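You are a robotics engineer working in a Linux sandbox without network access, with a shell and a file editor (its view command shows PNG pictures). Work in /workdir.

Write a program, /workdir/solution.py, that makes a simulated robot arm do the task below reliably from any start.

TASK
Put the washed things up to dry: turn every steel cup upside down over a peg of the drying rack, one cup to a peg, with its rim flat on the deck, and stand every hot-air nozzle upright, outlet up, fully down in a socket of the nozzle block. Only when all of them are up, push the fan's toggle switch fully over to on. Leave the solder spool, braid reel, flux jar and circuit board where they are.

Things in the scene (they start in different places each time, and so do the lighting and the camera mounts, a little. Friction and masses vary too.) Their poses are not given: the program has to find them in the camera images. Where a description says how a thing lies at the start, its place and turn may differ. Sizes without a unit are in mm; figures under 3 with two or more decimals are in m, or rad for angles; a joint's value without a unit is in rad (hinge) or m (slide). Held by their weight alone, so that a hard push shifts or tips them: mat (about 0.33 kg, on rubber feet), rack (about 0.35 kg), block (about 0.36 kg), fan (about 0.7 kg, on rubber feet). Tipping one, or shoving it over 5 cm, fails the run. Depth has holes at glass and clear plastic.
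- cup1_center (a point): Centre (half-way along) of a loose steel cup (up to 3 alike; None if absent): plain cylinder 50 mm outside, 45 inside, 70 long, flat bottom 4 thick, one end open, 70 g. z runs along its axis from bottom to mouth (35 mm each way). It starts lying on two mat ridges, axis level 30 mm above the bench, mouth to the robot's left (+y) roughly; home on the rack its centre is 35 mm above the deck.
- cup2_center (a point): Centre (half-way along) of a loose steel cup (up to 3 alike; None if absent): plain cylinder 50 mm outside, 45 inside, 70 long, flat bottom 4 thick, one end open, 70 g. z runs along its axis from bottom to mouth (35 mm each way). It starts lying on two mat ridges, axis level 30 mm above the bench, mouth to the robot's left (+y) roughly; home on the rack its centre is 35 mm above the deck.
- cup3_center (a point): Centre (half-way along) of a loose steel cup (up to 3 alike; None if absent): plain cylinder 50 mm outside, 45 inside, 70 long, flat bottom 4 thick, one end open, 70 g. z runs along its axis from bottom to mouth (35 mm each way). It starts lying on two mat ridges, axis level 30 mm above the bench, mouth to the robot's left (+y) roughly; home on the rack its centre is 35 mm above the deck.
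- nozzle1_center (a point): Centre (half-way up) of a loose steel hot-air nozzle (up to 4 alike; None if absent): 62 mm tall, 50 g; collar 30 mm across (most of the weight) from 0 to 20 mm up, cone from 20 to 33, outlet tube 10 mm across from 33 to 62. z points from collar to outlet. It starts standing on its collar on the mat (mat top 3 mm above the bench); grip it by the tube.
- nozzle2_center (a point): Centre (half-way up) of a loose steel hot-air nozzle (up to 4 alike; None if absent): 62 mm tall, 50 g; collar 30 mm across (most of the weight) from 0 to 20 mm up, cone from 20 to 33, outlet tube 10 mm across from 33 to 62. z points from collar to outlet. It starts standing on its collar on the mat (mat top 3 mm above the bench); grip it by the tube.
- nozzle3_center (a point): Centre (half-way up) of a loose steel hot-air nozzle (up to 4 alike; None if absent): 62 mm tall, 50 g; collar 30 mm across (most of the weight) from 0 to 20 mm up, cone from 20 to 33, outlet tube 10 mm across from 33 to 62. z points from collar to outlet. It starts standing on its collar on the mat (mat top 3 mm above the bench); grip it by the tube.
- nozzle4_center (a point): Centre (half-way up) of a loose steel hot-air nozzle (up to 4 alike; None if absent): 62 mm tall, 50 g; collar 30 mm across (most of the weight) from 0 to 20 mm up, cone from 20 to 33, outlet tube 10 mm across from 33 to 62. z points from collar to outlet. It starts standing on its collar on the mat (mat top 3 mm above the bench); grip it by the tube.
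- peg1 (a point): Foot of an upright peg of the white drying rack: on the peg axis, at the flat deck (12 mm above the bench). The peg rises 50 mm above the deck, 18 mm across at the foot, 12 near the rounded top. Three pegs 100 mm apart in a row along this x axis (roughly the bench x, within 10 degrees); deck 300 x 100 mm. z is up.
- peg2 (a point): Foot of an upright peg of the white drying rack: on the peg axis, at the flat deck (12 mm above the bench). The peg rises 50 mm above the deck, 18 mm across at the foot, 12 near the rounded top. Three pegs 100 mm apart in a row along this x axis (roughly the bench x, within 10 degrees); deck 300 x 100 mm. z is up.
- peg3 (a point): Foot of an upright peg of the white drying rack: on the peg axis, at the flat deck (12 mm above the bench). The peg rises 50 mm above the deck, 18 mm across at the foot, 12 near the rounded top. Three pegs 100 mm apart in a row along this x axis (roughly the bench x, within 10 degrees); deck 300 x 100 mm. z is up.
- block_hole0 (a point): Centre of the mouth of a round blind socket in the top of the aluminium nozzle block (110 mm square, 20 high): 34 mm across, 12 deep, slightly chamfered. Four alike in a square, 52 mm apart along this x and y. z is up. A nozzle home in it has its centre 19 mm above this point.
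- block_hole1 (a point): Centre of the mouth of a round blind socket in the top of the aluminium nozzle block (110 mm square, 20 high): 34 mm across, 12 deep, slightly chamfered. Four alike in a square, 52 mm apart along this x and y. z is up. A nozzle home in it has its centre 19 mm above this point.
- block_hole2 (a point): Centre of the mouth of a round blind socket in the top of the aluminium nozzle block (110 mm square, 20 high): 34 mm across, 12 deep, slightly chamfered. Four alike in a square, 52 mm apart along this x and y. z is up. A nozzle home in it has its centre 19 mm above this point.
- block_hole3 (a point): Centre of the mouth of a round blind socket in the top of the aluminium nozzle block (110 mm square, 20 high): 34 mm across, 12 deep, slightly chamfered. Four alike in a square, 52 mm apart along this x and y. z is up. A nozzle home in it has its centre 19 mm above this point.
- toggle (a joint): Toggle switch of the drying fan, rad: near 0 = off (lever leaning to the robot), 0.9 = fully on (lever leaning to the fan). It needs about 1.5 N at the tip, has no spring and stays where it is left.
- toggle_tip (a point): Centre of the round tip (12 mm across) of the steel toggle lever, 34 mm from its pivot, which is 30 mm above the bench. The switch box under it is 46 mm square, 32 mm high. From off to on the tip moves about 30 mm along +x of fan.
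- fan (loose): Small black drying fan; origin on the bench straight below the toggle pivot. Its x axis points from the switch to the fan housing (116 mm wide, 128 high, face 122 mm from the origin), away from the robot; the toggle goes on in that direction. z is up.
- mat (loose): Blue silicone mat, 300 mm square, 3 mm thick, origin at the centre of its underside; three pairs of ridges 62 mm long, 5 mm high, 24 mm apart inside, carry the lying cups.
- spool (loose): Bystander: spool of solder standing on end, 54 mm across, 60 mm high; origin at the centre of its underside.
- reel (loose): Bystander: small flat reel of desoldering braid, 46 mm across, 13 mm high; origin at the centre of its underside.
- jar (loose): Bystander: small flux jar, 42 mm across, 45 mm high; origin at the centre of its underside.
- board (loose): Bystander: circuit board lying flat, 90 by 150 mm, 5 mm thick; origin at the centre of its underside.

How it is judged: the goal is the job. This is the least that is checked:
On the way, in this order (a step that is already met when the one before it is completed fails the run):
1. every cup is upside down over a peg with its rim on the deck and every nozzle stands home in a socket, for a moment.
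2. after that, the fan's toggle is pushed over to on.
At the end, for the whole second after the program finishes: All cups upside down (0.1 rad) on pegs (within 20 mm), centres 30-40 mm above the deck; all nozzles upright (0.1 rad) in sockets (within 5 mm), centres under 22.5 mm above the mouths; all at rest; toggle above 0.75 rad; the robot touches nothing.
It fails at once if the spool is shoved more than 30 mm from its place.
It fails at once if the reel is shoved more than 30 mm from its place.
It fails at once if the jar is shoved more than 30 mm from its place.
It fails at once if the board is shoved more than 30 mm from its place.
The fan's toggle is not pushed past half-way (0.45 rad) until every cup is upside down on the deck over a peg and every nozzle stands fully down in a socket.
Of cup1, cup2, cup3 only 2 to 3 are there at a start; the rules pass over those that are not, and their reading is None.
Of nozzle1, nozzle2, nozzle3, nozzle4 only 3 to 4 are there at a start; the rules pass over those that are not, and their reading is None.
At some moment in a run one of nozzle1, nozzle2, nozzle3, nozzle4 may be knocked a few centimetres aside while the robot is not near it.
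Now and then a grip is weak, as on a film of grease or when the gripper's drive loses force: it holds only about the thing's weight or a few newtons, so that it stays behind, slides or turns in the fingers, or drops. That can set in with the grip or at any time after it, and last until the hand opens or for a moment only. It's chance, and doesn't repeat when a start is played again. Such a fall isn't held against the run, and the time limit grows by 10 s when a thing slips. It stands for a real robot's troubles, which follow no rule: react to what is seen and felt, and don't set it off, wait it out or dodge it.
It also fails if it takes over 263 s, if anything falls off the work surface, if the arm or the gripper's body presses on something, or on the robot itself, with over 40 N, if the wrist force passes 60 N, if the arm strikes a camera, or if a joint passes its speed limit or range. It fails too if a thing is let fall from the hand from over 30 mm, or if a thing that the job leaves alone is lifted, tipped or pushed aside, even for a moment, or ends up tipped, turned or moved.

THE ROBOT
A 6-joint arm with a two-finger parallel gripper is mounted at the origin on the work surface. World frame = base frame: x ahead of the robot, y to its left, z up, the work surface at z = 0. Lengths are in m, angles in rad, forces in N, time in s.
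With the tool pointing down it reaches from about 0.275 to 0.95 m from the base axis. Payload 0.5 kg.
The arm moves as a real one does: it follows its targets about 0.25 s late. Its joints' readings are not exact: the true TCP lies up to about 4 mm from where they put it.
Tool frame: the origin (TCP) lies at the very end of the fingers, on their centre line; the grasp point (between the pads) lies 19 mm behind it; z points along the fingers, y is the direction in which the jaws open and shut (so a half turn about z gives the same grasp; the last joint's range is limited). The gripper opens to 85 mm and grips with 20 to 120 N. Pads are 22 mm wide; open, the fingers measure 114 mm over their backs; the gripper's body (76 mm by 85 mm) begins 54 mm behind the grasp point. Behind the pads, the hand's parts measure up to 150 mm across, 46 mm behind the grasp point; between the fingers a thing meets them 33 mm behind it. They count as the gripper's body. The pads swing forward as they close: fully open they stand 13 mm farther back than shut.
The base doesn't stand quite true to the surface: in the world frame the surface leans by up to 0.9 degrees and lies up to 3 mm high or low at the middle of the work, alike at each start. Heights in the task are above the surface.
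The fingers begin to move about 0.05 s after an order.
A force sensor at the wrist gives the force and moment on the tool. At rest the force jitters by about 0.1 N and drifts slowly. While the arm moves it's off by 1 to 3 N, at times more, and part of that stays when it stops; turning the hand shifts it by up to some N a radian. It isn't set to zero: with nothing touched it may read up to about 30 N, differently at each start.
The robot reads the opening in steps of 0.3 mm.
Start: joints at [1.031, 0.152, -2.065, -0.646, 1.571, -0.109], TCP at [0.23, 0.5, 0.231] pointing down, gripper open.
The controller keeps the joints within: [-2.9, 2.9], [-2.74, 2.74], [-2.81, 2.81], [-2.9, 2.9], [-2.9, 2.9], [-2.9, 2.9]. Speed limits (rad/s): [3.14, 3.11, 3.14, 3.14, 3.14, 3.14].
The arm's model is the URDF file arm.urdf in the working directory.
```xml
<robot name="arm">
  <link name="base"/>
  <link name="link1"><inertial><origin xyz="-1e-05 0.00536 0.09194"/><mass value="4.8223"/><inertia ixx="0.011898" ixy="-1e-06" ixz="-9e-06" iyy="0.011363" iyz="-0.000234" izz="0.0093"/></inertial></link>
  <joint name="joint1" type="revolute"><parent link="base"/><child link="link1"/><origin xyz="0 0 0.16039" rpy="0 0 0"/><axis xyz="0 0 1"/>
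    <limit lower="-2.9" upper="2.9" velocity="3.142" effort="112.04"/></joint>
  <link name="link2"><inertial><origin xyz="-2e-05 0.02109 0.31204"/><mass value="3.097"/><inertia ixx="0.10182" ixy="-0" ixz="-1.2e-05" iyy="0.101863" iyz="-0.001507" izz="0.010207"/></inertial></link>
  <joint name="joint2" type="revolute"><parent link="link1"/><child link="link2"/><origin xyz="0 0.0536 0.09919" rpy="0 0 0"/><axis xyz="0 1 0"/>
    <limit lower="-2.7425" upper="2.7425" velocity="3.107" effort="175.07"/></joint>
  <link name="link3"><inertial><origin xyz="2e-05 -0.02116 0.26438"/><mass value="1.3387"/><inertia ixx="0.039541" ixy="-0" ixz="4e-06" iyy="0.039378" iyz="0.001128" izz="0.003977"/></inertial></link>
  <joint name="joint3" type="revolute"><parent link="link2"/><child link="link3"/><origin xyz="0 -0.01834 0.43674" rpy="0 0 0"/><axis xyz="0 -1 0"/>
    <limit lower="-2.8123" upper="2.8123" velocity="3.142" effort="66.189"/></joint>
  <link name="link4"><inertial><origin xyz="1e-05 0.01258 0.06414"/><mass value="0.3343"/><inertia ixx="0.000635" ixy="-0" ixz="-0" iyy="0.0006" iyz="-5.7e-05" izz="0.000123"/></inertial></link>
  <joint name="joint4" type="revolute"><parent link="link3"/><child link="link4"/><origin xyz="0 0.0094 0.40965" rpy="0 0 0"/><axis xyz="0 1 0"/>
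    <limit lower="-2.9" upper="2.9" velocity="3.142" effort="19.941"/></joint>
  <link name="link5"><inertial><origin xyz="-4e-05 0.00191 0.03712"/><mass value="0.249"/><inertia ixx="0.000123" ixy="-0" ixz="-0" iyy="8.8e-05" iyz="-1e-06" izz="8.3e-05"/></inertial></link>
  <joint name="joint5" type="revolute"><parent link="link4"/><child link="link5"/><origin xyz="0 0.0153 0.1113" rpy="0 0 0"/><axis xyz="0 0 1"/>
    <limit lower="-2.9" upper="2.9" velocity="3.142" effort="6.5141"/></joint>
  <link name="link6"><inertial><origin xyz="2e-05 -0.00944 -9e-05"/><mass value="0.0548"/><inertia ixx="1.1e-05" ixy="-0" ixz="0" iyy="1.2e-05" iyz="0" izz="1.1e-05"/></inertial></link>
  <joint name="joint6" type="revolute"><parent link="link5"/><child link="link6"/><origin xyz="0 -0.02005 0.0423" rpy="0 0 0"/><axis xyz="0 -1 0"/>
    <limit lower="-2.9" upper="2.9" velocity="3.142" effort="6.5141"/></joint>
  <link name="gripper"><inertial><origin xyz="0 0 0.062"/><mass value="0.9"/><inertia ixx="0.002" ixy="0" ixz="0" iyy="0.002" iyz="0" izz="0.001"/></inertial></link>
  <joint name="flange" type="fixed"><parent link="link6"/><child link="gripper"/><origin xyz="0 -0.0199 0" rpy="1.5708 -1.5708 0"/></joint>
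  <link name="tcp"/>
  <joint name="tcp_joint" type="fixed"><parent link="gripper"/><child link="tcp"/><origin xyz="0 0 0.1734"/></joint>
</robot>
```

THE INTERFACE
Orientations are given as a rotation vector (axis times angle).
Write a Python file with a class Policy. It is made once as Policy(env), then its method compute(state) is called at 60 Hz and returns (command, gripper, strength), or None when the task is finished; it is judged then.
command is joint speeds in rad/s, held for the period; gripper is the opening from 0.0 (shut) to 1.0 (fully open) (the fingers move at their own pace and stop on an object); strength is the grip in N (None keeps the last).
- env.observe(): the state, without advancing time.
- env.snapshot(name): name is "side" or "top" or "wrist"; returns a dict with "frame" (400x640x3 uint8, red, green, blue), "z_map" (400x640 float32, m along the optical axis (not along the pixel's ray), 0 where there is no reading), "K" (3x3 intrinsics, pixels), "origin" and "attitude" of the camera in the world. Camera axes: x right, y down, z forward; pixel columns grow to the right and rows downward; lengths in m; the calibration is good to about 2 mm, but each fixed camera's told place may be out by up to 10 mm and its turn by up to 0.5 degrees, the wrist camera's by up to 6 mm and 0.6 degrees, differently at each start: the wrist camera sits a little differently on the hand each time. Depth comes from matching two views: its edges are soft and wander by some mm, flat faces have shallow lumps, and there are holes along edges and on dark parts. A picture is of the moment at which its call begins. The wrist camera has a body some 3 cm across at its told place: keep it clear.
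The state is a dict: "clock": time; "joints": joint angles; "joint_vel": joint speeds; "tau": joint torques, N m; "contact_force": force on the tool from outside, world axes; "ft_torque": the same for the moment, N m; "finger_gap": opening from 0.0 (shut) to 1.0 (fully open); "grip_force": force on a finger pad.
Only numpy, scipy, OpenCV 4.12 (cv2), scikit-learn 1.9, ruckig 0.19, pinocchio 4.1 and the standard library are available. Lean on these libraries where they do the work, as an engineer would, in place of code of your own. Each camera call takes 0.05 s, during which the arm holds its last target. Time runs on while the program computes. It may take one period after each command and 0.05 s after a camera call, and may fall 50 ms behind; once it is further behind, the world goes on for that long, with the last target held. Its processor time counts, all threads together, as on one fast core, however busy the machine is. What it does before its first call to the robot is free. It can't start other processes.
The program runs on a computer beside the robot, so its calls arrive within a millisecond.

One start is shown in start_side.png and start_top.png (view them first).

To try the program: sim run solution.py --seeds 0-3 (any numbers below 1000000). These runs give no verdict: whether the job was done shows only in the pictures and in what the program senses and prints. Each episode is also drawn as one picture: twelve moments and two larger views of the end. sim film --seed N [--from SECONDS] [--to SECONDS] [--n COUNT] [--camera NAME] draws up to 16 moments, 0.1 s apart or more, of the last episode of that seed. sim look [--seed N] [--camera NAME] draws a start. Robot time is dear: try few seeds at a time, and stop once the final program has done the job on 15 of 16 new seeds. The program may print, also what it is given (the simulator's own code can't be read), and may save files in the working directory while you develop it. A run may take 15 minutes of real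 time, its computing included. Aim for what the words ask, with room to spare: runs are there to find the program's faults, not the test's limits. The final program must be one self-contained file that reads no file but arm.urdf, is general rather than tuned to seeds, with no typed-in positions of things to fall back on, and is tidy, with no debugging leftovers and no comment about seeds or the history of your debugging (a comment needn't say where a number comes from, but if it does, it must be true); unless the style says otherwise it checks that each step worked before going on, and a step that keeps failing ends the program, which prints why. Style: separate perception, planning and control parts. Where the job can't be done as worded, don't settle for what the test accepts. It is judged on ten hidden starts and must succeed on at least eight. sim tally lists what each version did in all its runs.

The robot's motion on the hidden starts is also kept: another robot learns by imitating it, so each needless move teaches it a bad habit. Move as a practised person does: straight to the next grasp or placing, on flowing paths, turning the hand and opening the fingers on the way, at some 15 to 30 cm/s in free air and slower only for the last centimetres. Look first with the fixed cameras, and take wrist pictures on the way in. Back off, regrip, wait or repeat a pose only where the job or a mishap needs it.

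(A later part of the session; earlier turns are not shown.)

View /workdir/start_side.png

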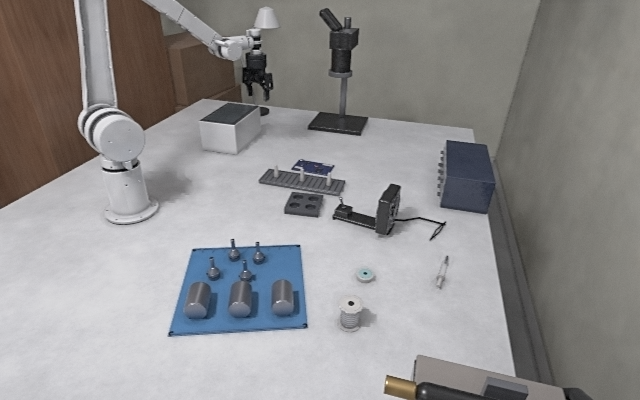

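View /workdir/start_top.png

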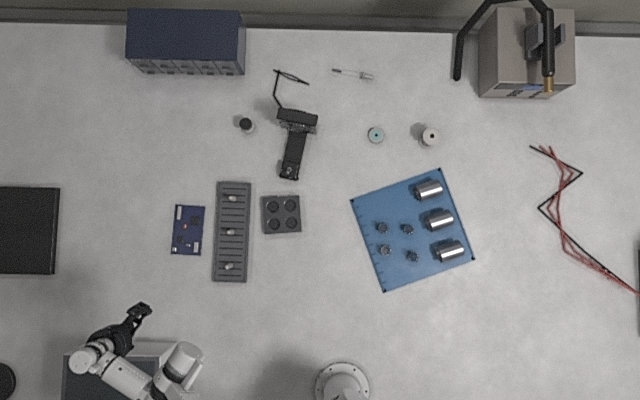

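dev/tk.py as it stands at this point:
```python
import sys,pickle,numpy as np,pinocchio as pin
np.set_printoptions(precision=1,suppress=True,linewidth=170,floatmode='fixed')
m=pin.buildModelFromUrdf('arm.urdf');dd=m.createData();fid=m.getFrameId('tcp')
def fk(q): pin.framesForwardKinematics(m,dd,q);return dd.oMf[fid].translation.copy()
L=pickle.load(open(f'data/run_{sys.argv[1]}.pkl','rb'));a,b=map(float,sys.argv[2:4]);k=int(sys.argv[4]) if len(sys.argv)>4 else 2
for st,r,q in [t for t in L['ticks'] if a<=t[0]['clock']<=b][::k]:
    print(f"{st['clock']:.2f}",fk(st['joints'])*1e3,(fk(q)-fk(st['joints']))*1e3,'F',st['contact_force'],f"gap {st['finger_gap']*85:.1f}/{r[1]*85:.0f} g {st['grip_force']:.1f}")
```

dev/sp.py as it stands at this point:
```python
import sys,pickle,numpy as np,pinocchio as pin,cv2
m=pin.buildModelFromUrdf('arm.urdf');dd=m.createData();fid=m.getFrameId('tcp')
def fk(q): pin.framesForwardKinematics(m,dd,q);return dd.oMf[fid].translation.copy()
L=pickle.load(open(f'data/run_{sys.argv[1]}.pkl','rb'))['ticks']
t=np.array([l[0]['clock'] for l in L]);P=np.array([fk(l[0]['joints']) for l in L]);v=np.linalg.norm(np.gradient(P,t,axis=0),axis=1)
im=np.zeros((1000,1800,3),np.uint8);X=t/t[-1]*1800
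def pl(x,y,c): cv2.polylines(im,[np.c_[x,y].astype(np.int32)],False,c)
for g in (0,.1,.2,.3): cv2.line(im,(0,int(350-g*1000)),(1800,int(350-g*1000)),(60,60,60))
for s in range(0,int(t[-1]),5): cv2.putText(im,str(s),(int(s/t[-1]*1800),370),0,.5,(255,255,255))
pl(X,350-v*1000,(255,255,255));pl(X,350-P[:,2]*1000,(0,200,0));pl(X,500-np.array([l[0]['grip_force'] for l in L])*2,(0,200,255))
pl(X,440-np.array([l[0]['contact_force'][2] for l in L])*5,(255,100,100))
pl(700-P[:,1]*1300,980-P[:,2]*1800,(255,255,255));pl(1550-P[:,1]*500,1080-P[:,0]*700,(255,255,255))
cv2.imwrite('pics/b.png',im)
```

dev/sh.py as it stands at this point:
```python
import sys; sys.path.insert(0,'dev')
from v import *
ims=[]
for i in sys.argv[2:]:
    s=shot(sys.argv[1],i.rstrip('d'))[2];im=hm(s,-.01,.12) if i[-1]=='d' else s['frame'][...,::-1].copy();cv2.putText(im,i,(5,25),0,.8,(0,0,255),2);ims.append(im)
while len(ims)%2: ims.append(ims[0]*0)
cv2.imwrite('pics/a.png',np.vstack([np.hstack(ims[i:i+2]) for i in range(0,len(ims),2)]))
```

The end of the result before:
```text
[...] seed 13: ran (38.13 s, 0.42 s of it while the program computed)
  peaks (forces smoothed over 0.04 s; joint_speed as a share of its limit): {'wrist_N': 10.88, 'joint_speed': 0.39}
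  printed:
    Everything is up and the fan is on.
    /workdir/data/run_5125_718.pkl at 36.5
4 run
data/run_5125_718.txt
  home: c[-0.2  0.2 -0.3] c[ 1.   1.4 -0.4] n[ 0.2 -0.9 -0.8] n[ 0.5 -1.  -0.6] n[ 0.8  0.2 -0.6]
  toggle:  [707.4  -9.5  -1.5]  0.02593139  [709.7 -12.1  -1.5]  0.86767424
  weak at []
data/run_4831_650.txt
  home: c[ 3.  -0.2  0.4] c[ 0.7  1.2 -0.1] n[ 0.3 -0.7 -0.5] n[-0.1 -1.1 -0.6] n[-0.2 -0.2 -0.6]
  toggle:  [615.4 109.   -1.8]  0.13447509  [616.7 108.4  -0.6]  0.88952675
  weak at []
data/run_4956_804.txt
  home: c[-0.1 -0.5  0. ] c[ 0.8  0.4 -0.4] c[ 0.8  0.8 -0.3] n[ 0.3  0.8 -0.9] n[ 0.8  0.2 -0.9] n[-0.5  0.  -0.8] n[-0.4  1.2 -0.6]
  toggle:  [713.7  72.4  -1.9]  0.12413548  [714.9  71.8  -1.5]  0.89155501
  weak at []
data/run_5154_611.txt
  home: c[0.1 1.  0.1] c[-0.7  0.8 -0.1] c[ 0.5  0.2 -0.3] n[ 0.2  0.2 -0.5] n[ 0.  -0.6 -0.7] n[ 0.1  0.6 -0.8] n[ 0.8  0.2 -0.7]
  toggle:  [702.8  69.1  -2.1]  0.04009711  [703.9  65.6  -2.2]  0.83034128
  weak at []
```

```bash
cd /workdir; awk '$1>18 && $1<22.5' data/run_5154_611.txt; python dev/tk.py 5154_611 18.9 22 5; python dev/tk.py 5154_611 48 49.8 3; python dev/sp.py 5154_611; python dev/sh.py 5154_611 $(grep -B1 toggle data/run_5154_611.txt | grep shot | awk '{print $3}')
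```

View /workdir/pics/b.png

```text
 18.20 shot 13 wrist
 18.20 item (17ms) cup [ 580.5 -299.8   28.7] ax [0.003 1.    0.   ] -> [ 581.1 -299.9   27.7] ax [-0.002  1.     0.   ]
 18.20 note_item (0ms) [ 581.1 -299.9   27.7] ax [-0.002  1.     0.   ] -> None
 19.08 route (6ms) 0.02 0.055 -> len 0.619 top 0.129
 19.35 stop_dead (0ms) -> None
 19.75 !! 19.8 s: the grip on the cup does not hold
 19.75 grip (19ms) -> q [-0.74  0.84 -1.54 -0.22  2.12 -2.49] hold [10.6 -0.  -8.4] ax [ 0.707 -0.     0.707]
 19.75 route (0ms) 0.0 0.035 -> len 0.001 top 0.015
 19.80 shot 14 wrist
 19.80 item (20ms) cup [ 581.1 -299.9   27.7] ax [-0.002  1.     0.   ] -> [ 581.  -301.4   27.8] ax [-0.016  1.     0.   ]
 19.80 note_item (0ms) [ 581.  -301.4   27.8] ax [-0.016  1.     0.   ] -> None
 20.12 route (8ms) 0.02 0.055 -> len 0.616 top 0.128
 20.38 stop_dead (0ms) -> None
 20.78 !! 20.8 s: the grip on the cup does not hold
 20.78 grip (24ms) -> q [-0.74  0.85 -1.53 -0.21  2.11 -2.5 ] hold [10.6 -0.  -8.4] ax [ 0.707 -0.     0.707]
 20.78 route (0ms) 0.02099069711084229 0.035 -> len 0.003 top 0.016
 20.83 shot 15 wrist
 20.83 item (16ms) cup [ 581.  -301.4   27.8] ax [-0.016  1.     0.   ] -> [ 582.3 -302.3   27.8] ax [-0.011  1.     0.   ]
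 20.83 note_item (0ms) [ 582.3 -302.3   27.8] ax [-0.011  1.     0.   ] -> None
 21.35 route (8ms) 0.02 0.055 -> len 0.621 top 0.130
 21.77 shot 16 wrist
 21.77 held (22ms) [11.1 -0.8 -7. ] ax [0.711 0.001 0.704] -> [11.3 -0.2 -6.9] ax [0.711 0.001 0.704]
18.90 [ 581.4 -301.6   15.9] [-0.5  0.3 -1.7] F [1.0 7.6 4.4] gap 73.8/0 g 0.0
18.98 [ 581.5 -301.8   15.4] [-0.7  0.5 -1.2] F [1.1 7.4 4.4] gap 62.1/0 g 0.0
19.07 [ 581.5 -301.8   15.2] [-0.8  0.7 -1.1] F [1.0 7.9 6.3] gap 49.8/0 g 1.2
19.15 [ 581.5 -302.0   15.3] [-0.8  0.9  0.2] F [-0.8  8.4  7.6] gap 49.2/0 g 46.3
19.23 [ 581.5 -302.0   15.3] [-0.8  0.9  8.5] F [-0.7  8.4  7.6] gap 49.2/0 g 46.3
19.32 [ 581.5 -302.0   15.3] [-0.8  1.2 24.7] F [-0.2  7.8  6.4] gap 49.2/0 g 43.4
19.40 [ 580.5 -301.1   16.2] [ 0.8 -0.7 -0.9] F [2.1 7.3 3.3] gap 49.8/75 g 2.3
19.48 [ 580.6 -301.2   21.7] [ 0.7 -0.6 -6.5] F [1.7 7.0 6.1] gap 60.2/75 g 0.0
19.57 [ 581.4 -301.9   22.7] [-0.1  0.1 -7.4] F [1.5 7.2 4.4] gap 72.1/75 g 0.0
19.65 [ 582.2 -302.7   21.9] [-0.9  0.9 -6.6] F [1.3 7.5 4.7] gap 75.0/75 g 0.0
19.73 [ 582.2 -302.6   19.7] [-0.9  0.8 -4.5] F [1.6 8.0 4.2] gap 75.0/75 g 0.0
19.87 [ 581.9 -302.4   17.1] [-0.9  0.6 -1.9] F [1.3 7.4 4.7] gap 75.0/0 g 0.0
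19.95 [ 581.8 -302.3   16.5] [ 0.4 -1.6 -1.6] F [1.2 7.3 4.4] gap 71.5/0 g 0.0
20.03 [ 581.6 -302.3   16.1] [ 0.8 -2.0 -1.5] F [1.0 7.4 4.4] gap 59.8/0 g 0.0
20.12 [ 581.9 -303.2   15.8] [ 0.5 -1.0 -1.2] F [-3.1  8.9  9.6] gap 49.2/0 g 45.6
20.20 [ 582.6 -303.9   15.8] [-0.2 -0.2  1.0] F [-1.6 10.6  9.8] gap 49.2/0 g 45.6
20.28 [ 582.9 -304.6   15.7] [-0.5  0.4 10.7] F [0.6 7.6 4.9] gap 49.2/0 g 44.1
20.37 [ 582.7 -305.0   15.8] [-0.2  1.5 26.4] F [1.5 7.2 4.0] gap 49.5/0 g 19.6
20.45 [ 581.5 -303.9   17.2] [ 1.1 -1.0 -1.3] F [0.9 6.9 3.3] gap 50.8/75 g 0.0
20.53 [ 582.2 -304.5   21.7] [ 0.4 -0.3 -5.9] F [1.9 7.2 5.6] gap 62.8/75 g 0.0
20.62 [ 583.0 -305.2   22.1] [-0.3  0.4 -6.3] F [1.4 7.2 4.7] gap 74.1/75 g 0.0
20.70 [ 583.7 -305.9   21.7] [-1.1  1.1 -5.9] F [1.5 7.3 4.6] gap 75.0/75 g 0.0
20.78 [ 583.7 -305.9   20.0] [-1.3  1.3 -4.2] F [1.6 7.2 3.9] gap 75.0/75 g 0.0
20.92 [ 583.4 -305.7   17.8] [-1.0  1.0 -2.2] F [1.3 7.2 4.0] gap 75.0/75 g 0.0
21.00 [ 583.3 -305.5   17.2] [-0.0  0.6 -2.1] F [1.5 7.3 4.4] gap 75.0/75 g 0.0
21.08 [ 583.1 -305.4   16.8] [ 0.0  0.8 -2.2] F [1.4 7.3 4.7] gap 75.0/75 g 0.0
21.17 [ 582.9 -305.2   16.0] [ 0.0  0.8 -1.6] F [1.6 7.5 4.5] gap 73.8/0 g 0.0
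21.25 [ 582.9 -305.0   15.2] [-0.2  0.9 -0.8] F [1.2 7.2 4.4] gap 62.1/0 g 0.0
21.33 [ 583.0 -305.1   14.9] [-0.6  1.2 -0.5] F [-3.3  5.3  6.4] gap 49.8/0 g 2.8
21.42 [ 583.3 -305.2   15.1] [-0.9  1.3  0.6] F [-1.2  7.9  7.7] gap 49.2/0 g 45.4
21.50 [ 583.2 -305.1   15.1] [-0.8  1.2  8.8] F [0.1 7.2 6.3] gap 49.2/0 g 45.4
21.58 [ 583.1 -304.8   15.2] [-0.6  1.2 24.9] F [1.7 7.1 4.5] gap 49.2/0 g 43.2
21.67 [ 581.7 -303.6   16.1] [ 1.4  4.8 42.1] F [1.3 8.0 2.3] gap 49.2/0 g 43.2
21.75 [ 581.1 -303.0   24.3] [ 4.2 19.9 53.4] F [1.6 8.2 1.2] gap 49.2/0 g 30.3
21.88 [ 583.1 -300.4   51.1] [ 5.6 41.5 40.9] F [0.6 6.1 4.7] gap 49.2/0 g 29.7
21.97 [ 586.0 -293.5   67.7] [ 5.7 55.6 31.6] F [0.9 5.7 4.0] gap 49.2/0 g 29.7
48.00 [672.9 106.7  57.9] [  7.7  -7.8 -12.4] F [2.1 7.0 4.4] gap 0.0/0 g 0.0
48.05 [673.8 106.8  53.3] [ 8.1 -9.6 -7.0] F [2.3 7.5 3.3] gap 0.0/0 g 0.0
48.10 [675.0 106.6  50.2] [  8.1 -11.0  -3.0] F [2.7 7.9 3.8] gap 0.0/0 g 0.0
48.15 [676.6 105.4  48.5] [  7.6 -11.2  -0.5] F [2.4 7.2 3.6] gap 0.0/0 g 0.0
48.20 [678.4 103.6  48.0] [  6.7 -10.8   1.0] F [2.5 8.0 4.2] gap 0.0/0 g 0.0
48.25 [680.5 101.5  48.3] [  5.7 -10.1   1.7] F [2.8 7.9 4.6] gap 0.0/0 g 0.0
48.30 [682.5  99.3  49.2] [ 4.8 -9.4  1.8] F [2.7 7.6 4.4] gap 0.0/0 g 0.0
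48.35 [684.2  97.3  50.0] [ 4.2 -8.8  1.8] F [3.0 8.0 4.4] gap 0.0/0 g 0.0
48.40 [685.3  95.4  50.6] [ 4.2 -8.4  1.8] F [2.4 8.0 4.2] gap 0.0/0 g 0.0
48.45 [686.3  93.7  51.2] [ 5.0 -8.2  2.3] F [2.5 8.5 4.6] gap 0.0/0 g 0.0
48.50 [687.1  92.5  51.6] [ 6.3 -8.5  3.0] F [ 1.6 10.2  5.0] gap -0.0/0 g 1.2
48.55 [688.1  91.3  52.3] [ 6.7 -8.9  2.9] F [ 0.9 10.6  7.0] gap -0.0/0 g 1.6
48.60 [689.5  89.9  53.2] [ 6.6 -9.1  2.3] F [0.2 9.9 6.7] gap 0.0/0 g 1.5
48.65 [690.9  88.2  54.1] [ 6.4 -9.0  1.6] F [0.9 9.0 5.9] gap 0.0/0 g 1.3
48.70 [692.4  86.5  54.9] [ 6.1 -8.9  1.0] F [0.9 8.8 6.3] gap 0.0/0 g 1.2
48.75 [693.8  84.7  55.4] [ 5.8 -8.8  0.6] F [0.8 9.2 6.8] gap 0.0/0 g 1.2
48.80 [695.3  83.0  55.9] [ 5.6 -8.7  0.2] F [1.5 9.0 6.1] gap 0.0/0 g 1.1
48.85 [696.6  81.3  56.2] [ 5.4 -8.5 -0.2] F [1.5 9.5 6.1] gap 0.0/0 g 1.0
48.90 [697.9  79.7  56.4] [ 5.1 -8.2 -0.4] F [1.9 9.4 5.8] gap -0.0/0 g 1.0
48.95 [699.1  78.1  56.5] [ 4.6 -7.6 -0.5] F [ 2.4 10.0  5.1] gap -0.0/0 g 0.9
49.00 [700.2  76.5  56.4] [ 3.9 -6.5 -0.5] F [ 2.4 10.1  4.6] gap -0.0/0 g 0.9
49.05 [701.1  74.9  56.3] [ 2.9 -5.2 -0.6] F [ 2.4 10.2  4.7] gap -0.0/0 g 0.9
49.10 [702.0  73.5  56.1] [ 1.4 -3.8 -0.9] F [2.1 9.9 4.5] gap -0.0/0 g 0.9
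49.15 [702.7  72.3  56.0] [ 0.2 -2.6 -1.1] F [2.0 9.3 3.6] gap -0.0/0 g 0.9
49.20 [703.1  71.4  55.8] [-0.6 -1.7 -1.2] F [1.9 9.5 4.1] gap -0.0/0 g 0.9
49.25 [703.4  70.8  55.7] [-1.1 -1.1 -1.3] F [1.9 9.3 4.1] gap -0.0/0 g 0.9
49.30 [703.5  70.4  55.7] [-1.4 -0.7 -1.4] F [2.1 9.3 4.2] gap -0.0/0 g 0.9
49.35 [703.5  70.2  55.6] [-1.7 -0.5 -1.6] F [2.3 9.6 4.2] gap -0.0/0 g 0.8
49.40 [703.4  70.0  55.6] [-2.2 -0.2 -1.2] F [2.4 9.7 4.6] gap -0.0/0 g 0.8
49.45 [703.3  70.0  55.6] [-3.3  0.7  1.1] F [2.8 9.8 4.8] gap -0.0/0 g 0.8
49.50 [703.2  69.9  55.5] [-5.2  2.6  6.5] F [3.0 9.6 5.2] gap -0.0/0 g 0.7
49.55 [702.9  69.8  55.2] [-6.9  5.4 14.8] F [2.8 8.6 5.6] gap -0.0/0 g 0.4
49.60 [702.0  69.5  54.6] [-8.1  8.4 24.0] F [3.4 7.5 4.7] gap -0.0/0 g 0.0
49.65 [700.8  69.5  54.7] [-8.8 10.9 31.5] F [2.7 7.4 3.5] gap 0.0/0 g 0.0
49.70 [700.2  69.5  58.0] [-9.6 12.7 34.1] F [2.9 7.4 3.4] gap 0.0/0 g 0.0
49.75 [699.5  70.1  63.9] [-9.7 13.3 31.8] F [2.9 7.7 4.7] gap 0.0/0 g 0.0
49.80 [698.3  71.9  71.4] [-8.9 12.1 26.0] F [2.9 7.2 4.8] gap 0.0/0 g 0.0
```

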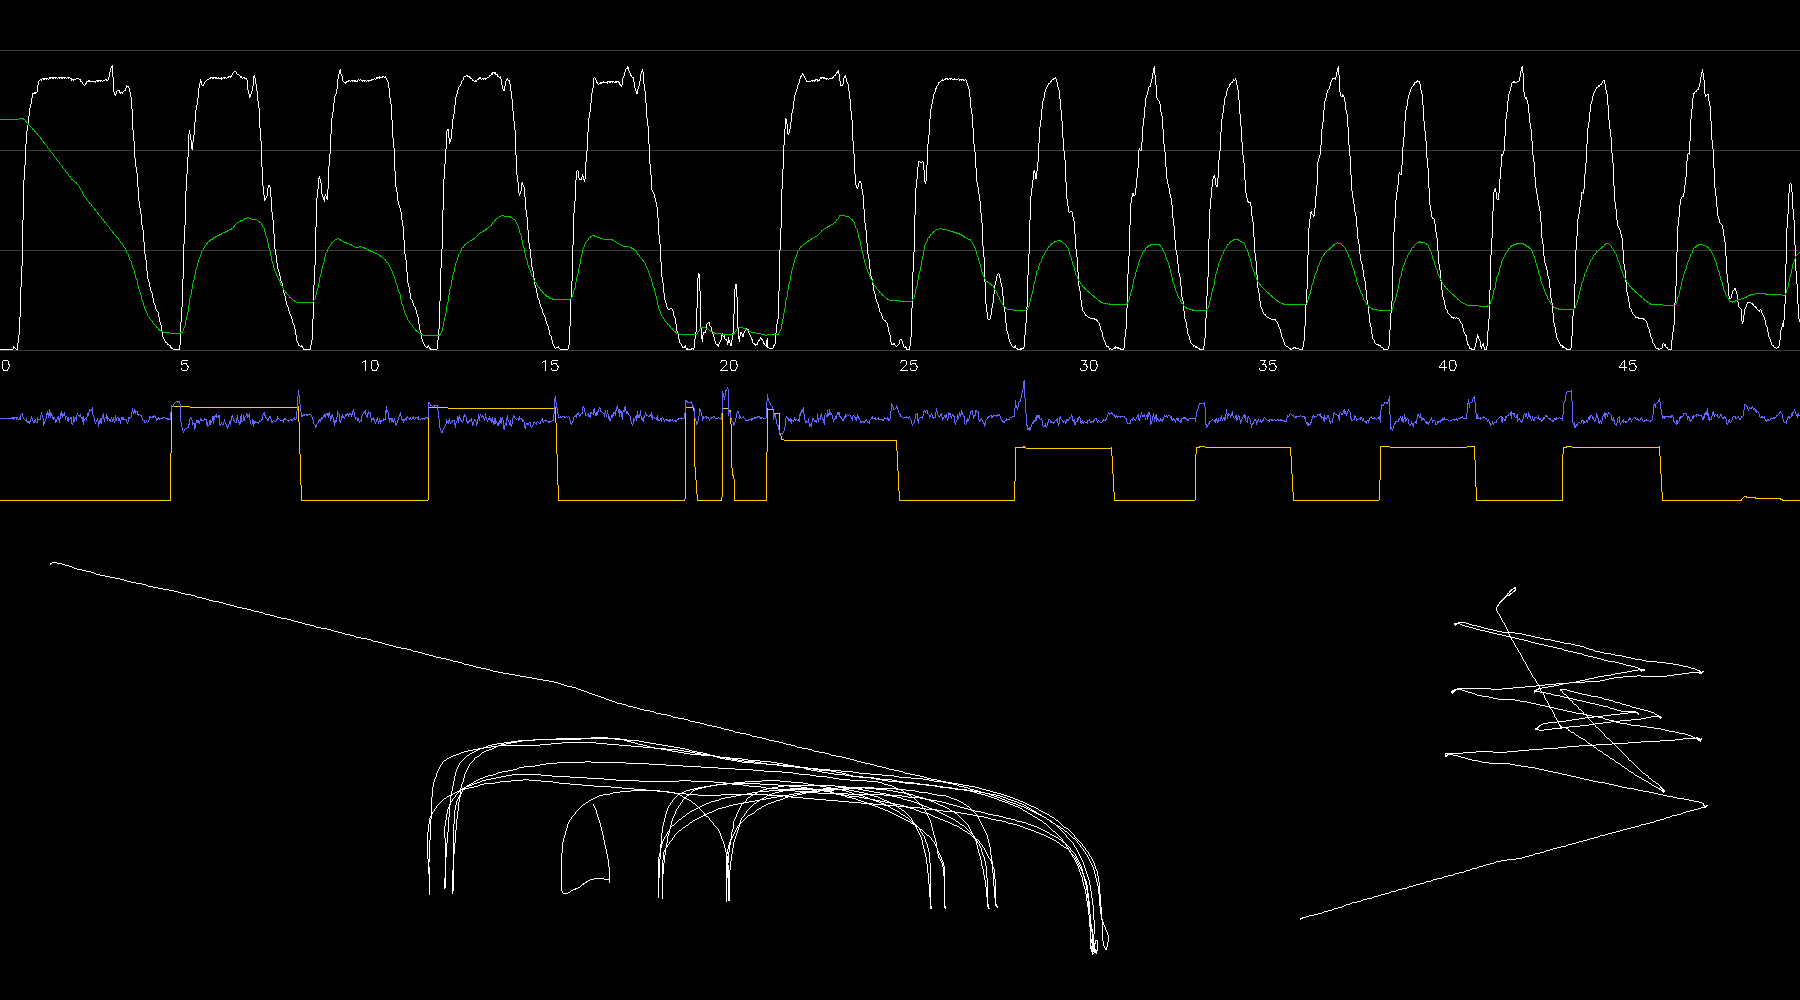

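```bash
cd /workdir; python - <<'E'
import pickle,glob,numpy as np
np.set_printoptions(precision=1,suppress=True,linewidth=220)
for f in sorted(glob.glob('data/run_*.pkl')):
    L=pickle.load(open(f,'rb'))['ticks'];g=np.array([l[0]['grip_force'] for l in L]);print(f)
    for i in range(1,len(g)-40):
        if g[i]>15 and g[i-5:i].max()<=15: print(f"{L[i][0]['clock']:.1f}",g[i+2:i+36:2], 'min',g[i+3:i+100].min().round(1),{l[1][2] for l in L[i:i+60]})
E
```

```text
data/run_4831_650.pkl
4.7 [47.3 47.3 47.4 47.4 47.4 47.4 47.4 47.2 47.  47.  47.  47.  47.  47.  47.  47.  47. ] min 46.9 {40.0}
13.6 [46.2 46.2 46.2 46.2 46.2 46.2 46.2 46.2 46.1 46.1 46.1 46.1 46.1 46.1 46.1 46.1 46.1] min 46.0 {40.0}
22.2 [26.3 26.4 26.5 26.5 26.5 26.5 26.5 26.2 25.9 25.9 25.9 25.9 25.9 25.9 25.9 25.9 25.9] min 25.9 {25.0}
27.8 [26.3 26.3 26.4 26.4 26.4 26.4 26.4 26.4 26.  26.  26.  26.  26.  26.  26.  26.  26. ] min 26.0 {25.0}
33.9 [26.3 26.3 26.4 26.4 26.4 26.4 26.4 26.5 26.1 26.1 26.1 26.1 26.1 26.1 26.1 26.1 26.1] min 26.1 {25.0}
data/run_4912_896.pkl
4.5 [46.9 46.9 46.9 46.9 46.9 46.9 46.9 47.  46.7 46.6 46.6 46.6 46.6 46.6 46.5 46.5 46.5] min 46.5 {40.0}
12.1 [46.5 46.5 46.5 46.5 46.5 46.5 46.5 46.5 46.2 46.2 46.2 46.2 46.2 46.1 46.1 46.1 46.1] min 46.0 {40.0}
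18.9 [26.3 26.4 26.4 26.5 26.5 26.5 26.5 26.2 26.1 26.1 26.1 26.1 26.1 26.1 26.1 26.1 26.1] min 26.1 {25.0}
24.6 [26.2 26.3 26.4 26.4 26.4 26.4 26.4 26.1 25.9 25.9 25.9 25.9 25.9 25.9 25.9 25.9 25.9] min 25.9 {25.0}
30.9 [26.1 26.1 26.2 26.2 26.2 26.2 26.2 26.1 25.7 25.7 25.7 25.7 25.7 25.7 25.7 25.7 25.7] min 25.7 {25.0}
data/run_4956_804.pkl
4.9 [46.5 46.4 46.4 46.4 46.4 46.4 46.4 46.4 46.3 46.3 46.3 46.3 46.3 46.2 46.2 46.2 46.2] min 46.1 {40.0}
12.8 [46.3 46.4 46.4 46.5 46.5 46.6 46.7 46.4 46.2 46.  46.  46.  46.  46.  46.  46.  46. ] min 45.9 {40.0}
20.9 [46.2 46.2 46.2 46.3 46.3 46.3 46.3 46.3 46.2 46.1 46.1 46.1 46.1 46.  46.  46.  46. ] min 46.0 {40.0}
28.6 [26.4 26.5 26.5 26.5 26.5 26.5 26.5 26.5 26.3 26.3 26.3 26.3 26.3 26.3 26.3 26.3 26.3] min 26.3 {25.0}
34.9 [26.3 26.4 26.4 26.5 26.5 26.5 26.5 26.3 26.2 26.2 26.2 26.2 26.2 26.2 26.2 26.2 26.2] min 26.1 {25.0}
41.0 [26.4 26.4 26.5 26.5 26.5 26.5 26.5 26.5 26.2 26.2 26.2 26.2 26.2 26.2 26.2 26.2 26.2] min 26.2 {25.0}
47.6 [26.3 26.4 26.4 26.4 26.4 26.4 26.4 26.3 26.1 26.1 26.1 26.1 26.1 26.1 26.1 26.1 26.1] min 26.1 {25.0}
data/run_5125_718.pkl
4.8 [46.4 46.4 46.4 46.4 46.4 46.4 46.5 46.3 46.1 46.1 46.1 46.1 46.  46.  46.  46.  46. ] min 45.9 {40.0}
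12.5 [46.5 46.5 46.5 46.5 46.5 46.5 46.5 46.5 46.2 46.2 46.2 46.2 46.2 46.1 46.1 46.1 46.1] min 46.0 {40.0}
19.2 [26.1 26.1 26.2 26.2 26.2 26.2 26.2 26.2 25.7 25.6 25.6 25.6 25.6 25.7 25.7 25.7 25.7] min 25.6 {25.0}
24.4 [26.1 26.  26.1 26.1 26.1 26.1 26.1 26.3 25.7 25.7 25.7 25.7 25.7 25.7 25.8 25.8 25.7] min 10.6 {25.0}
30.1 [26.3 26.3 26.4 26.5 26.6 26.8 27.  26.4 25.9 25.9 25.8 25.8 25.8 25.8 25.8 25.8 25.8] min 25.8 {25.0}
data/run_5154_611.pkl
4.8 [46.7 46.7 46.7 46.7 46.7 46.8 46.8 46.7 46.6 46.6 46.6 46.6 46.5 46.5 46.5 46.5 46.5] min 46.4 {40.0}
11.9 [46.3 46.3 46.3 46.3 46.3 46.3 46.3 46.3 46.1 46.1 46.1 46.1 46.  46.  46.  46.  46. ] min 45.9 {40.0}
19.1 [46.3 46.3 46.3 46.3 46.3 46.4 43.4 12.6  4.2  0.   0.   0.   0.   0.   0.   0.   0. ] min 0.0 {40.0}
20.1 [45.6 45.6 45.6 45.7 44.1 44.5 31.7 12.5 10.7  0.   0.   0.   0.   0.   0.   0.   0. ] min 0.0 {40.0}
21.4 [45.4 45.4 45.4 45.4 45.4 43.3 43.2 43.2 43.2 43.2 33.  30.3 29.7 29.7 29.7 29.7 29.7] min 29.6 {40.0}
28.2 [26.2 26.1 26.2 26.2 26.3 26.4 26.6 26.4 25.9 25.9 25.9 25.9 25.9 25.9 25.9 25.9 25.9] min 25.8 {25.0}
33.3 [26.3 26.4 26.5 26.5 26.5 26.5 26.5 26.3 26.2 26.2 26.2 26.2 26.2 26.2 26.2 26.2 26.2] min 26.2 {25.0}
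38.4 [26.5 26.6 26.7 26.7 26.7 26.7 26.7 26.7 26.4 26.3 26.3 26.4 26.4 26.4 26.4 26.4 26.4] min 26.3 {25.0}
43.5 [26.3 26.4 26.5 26.6 26.6 26.6 26.6 26.3 26.1 26.1 26.1 26.1 26.1 26.1 26.1 26.1 26.1] min 26.1 {25.0}
```

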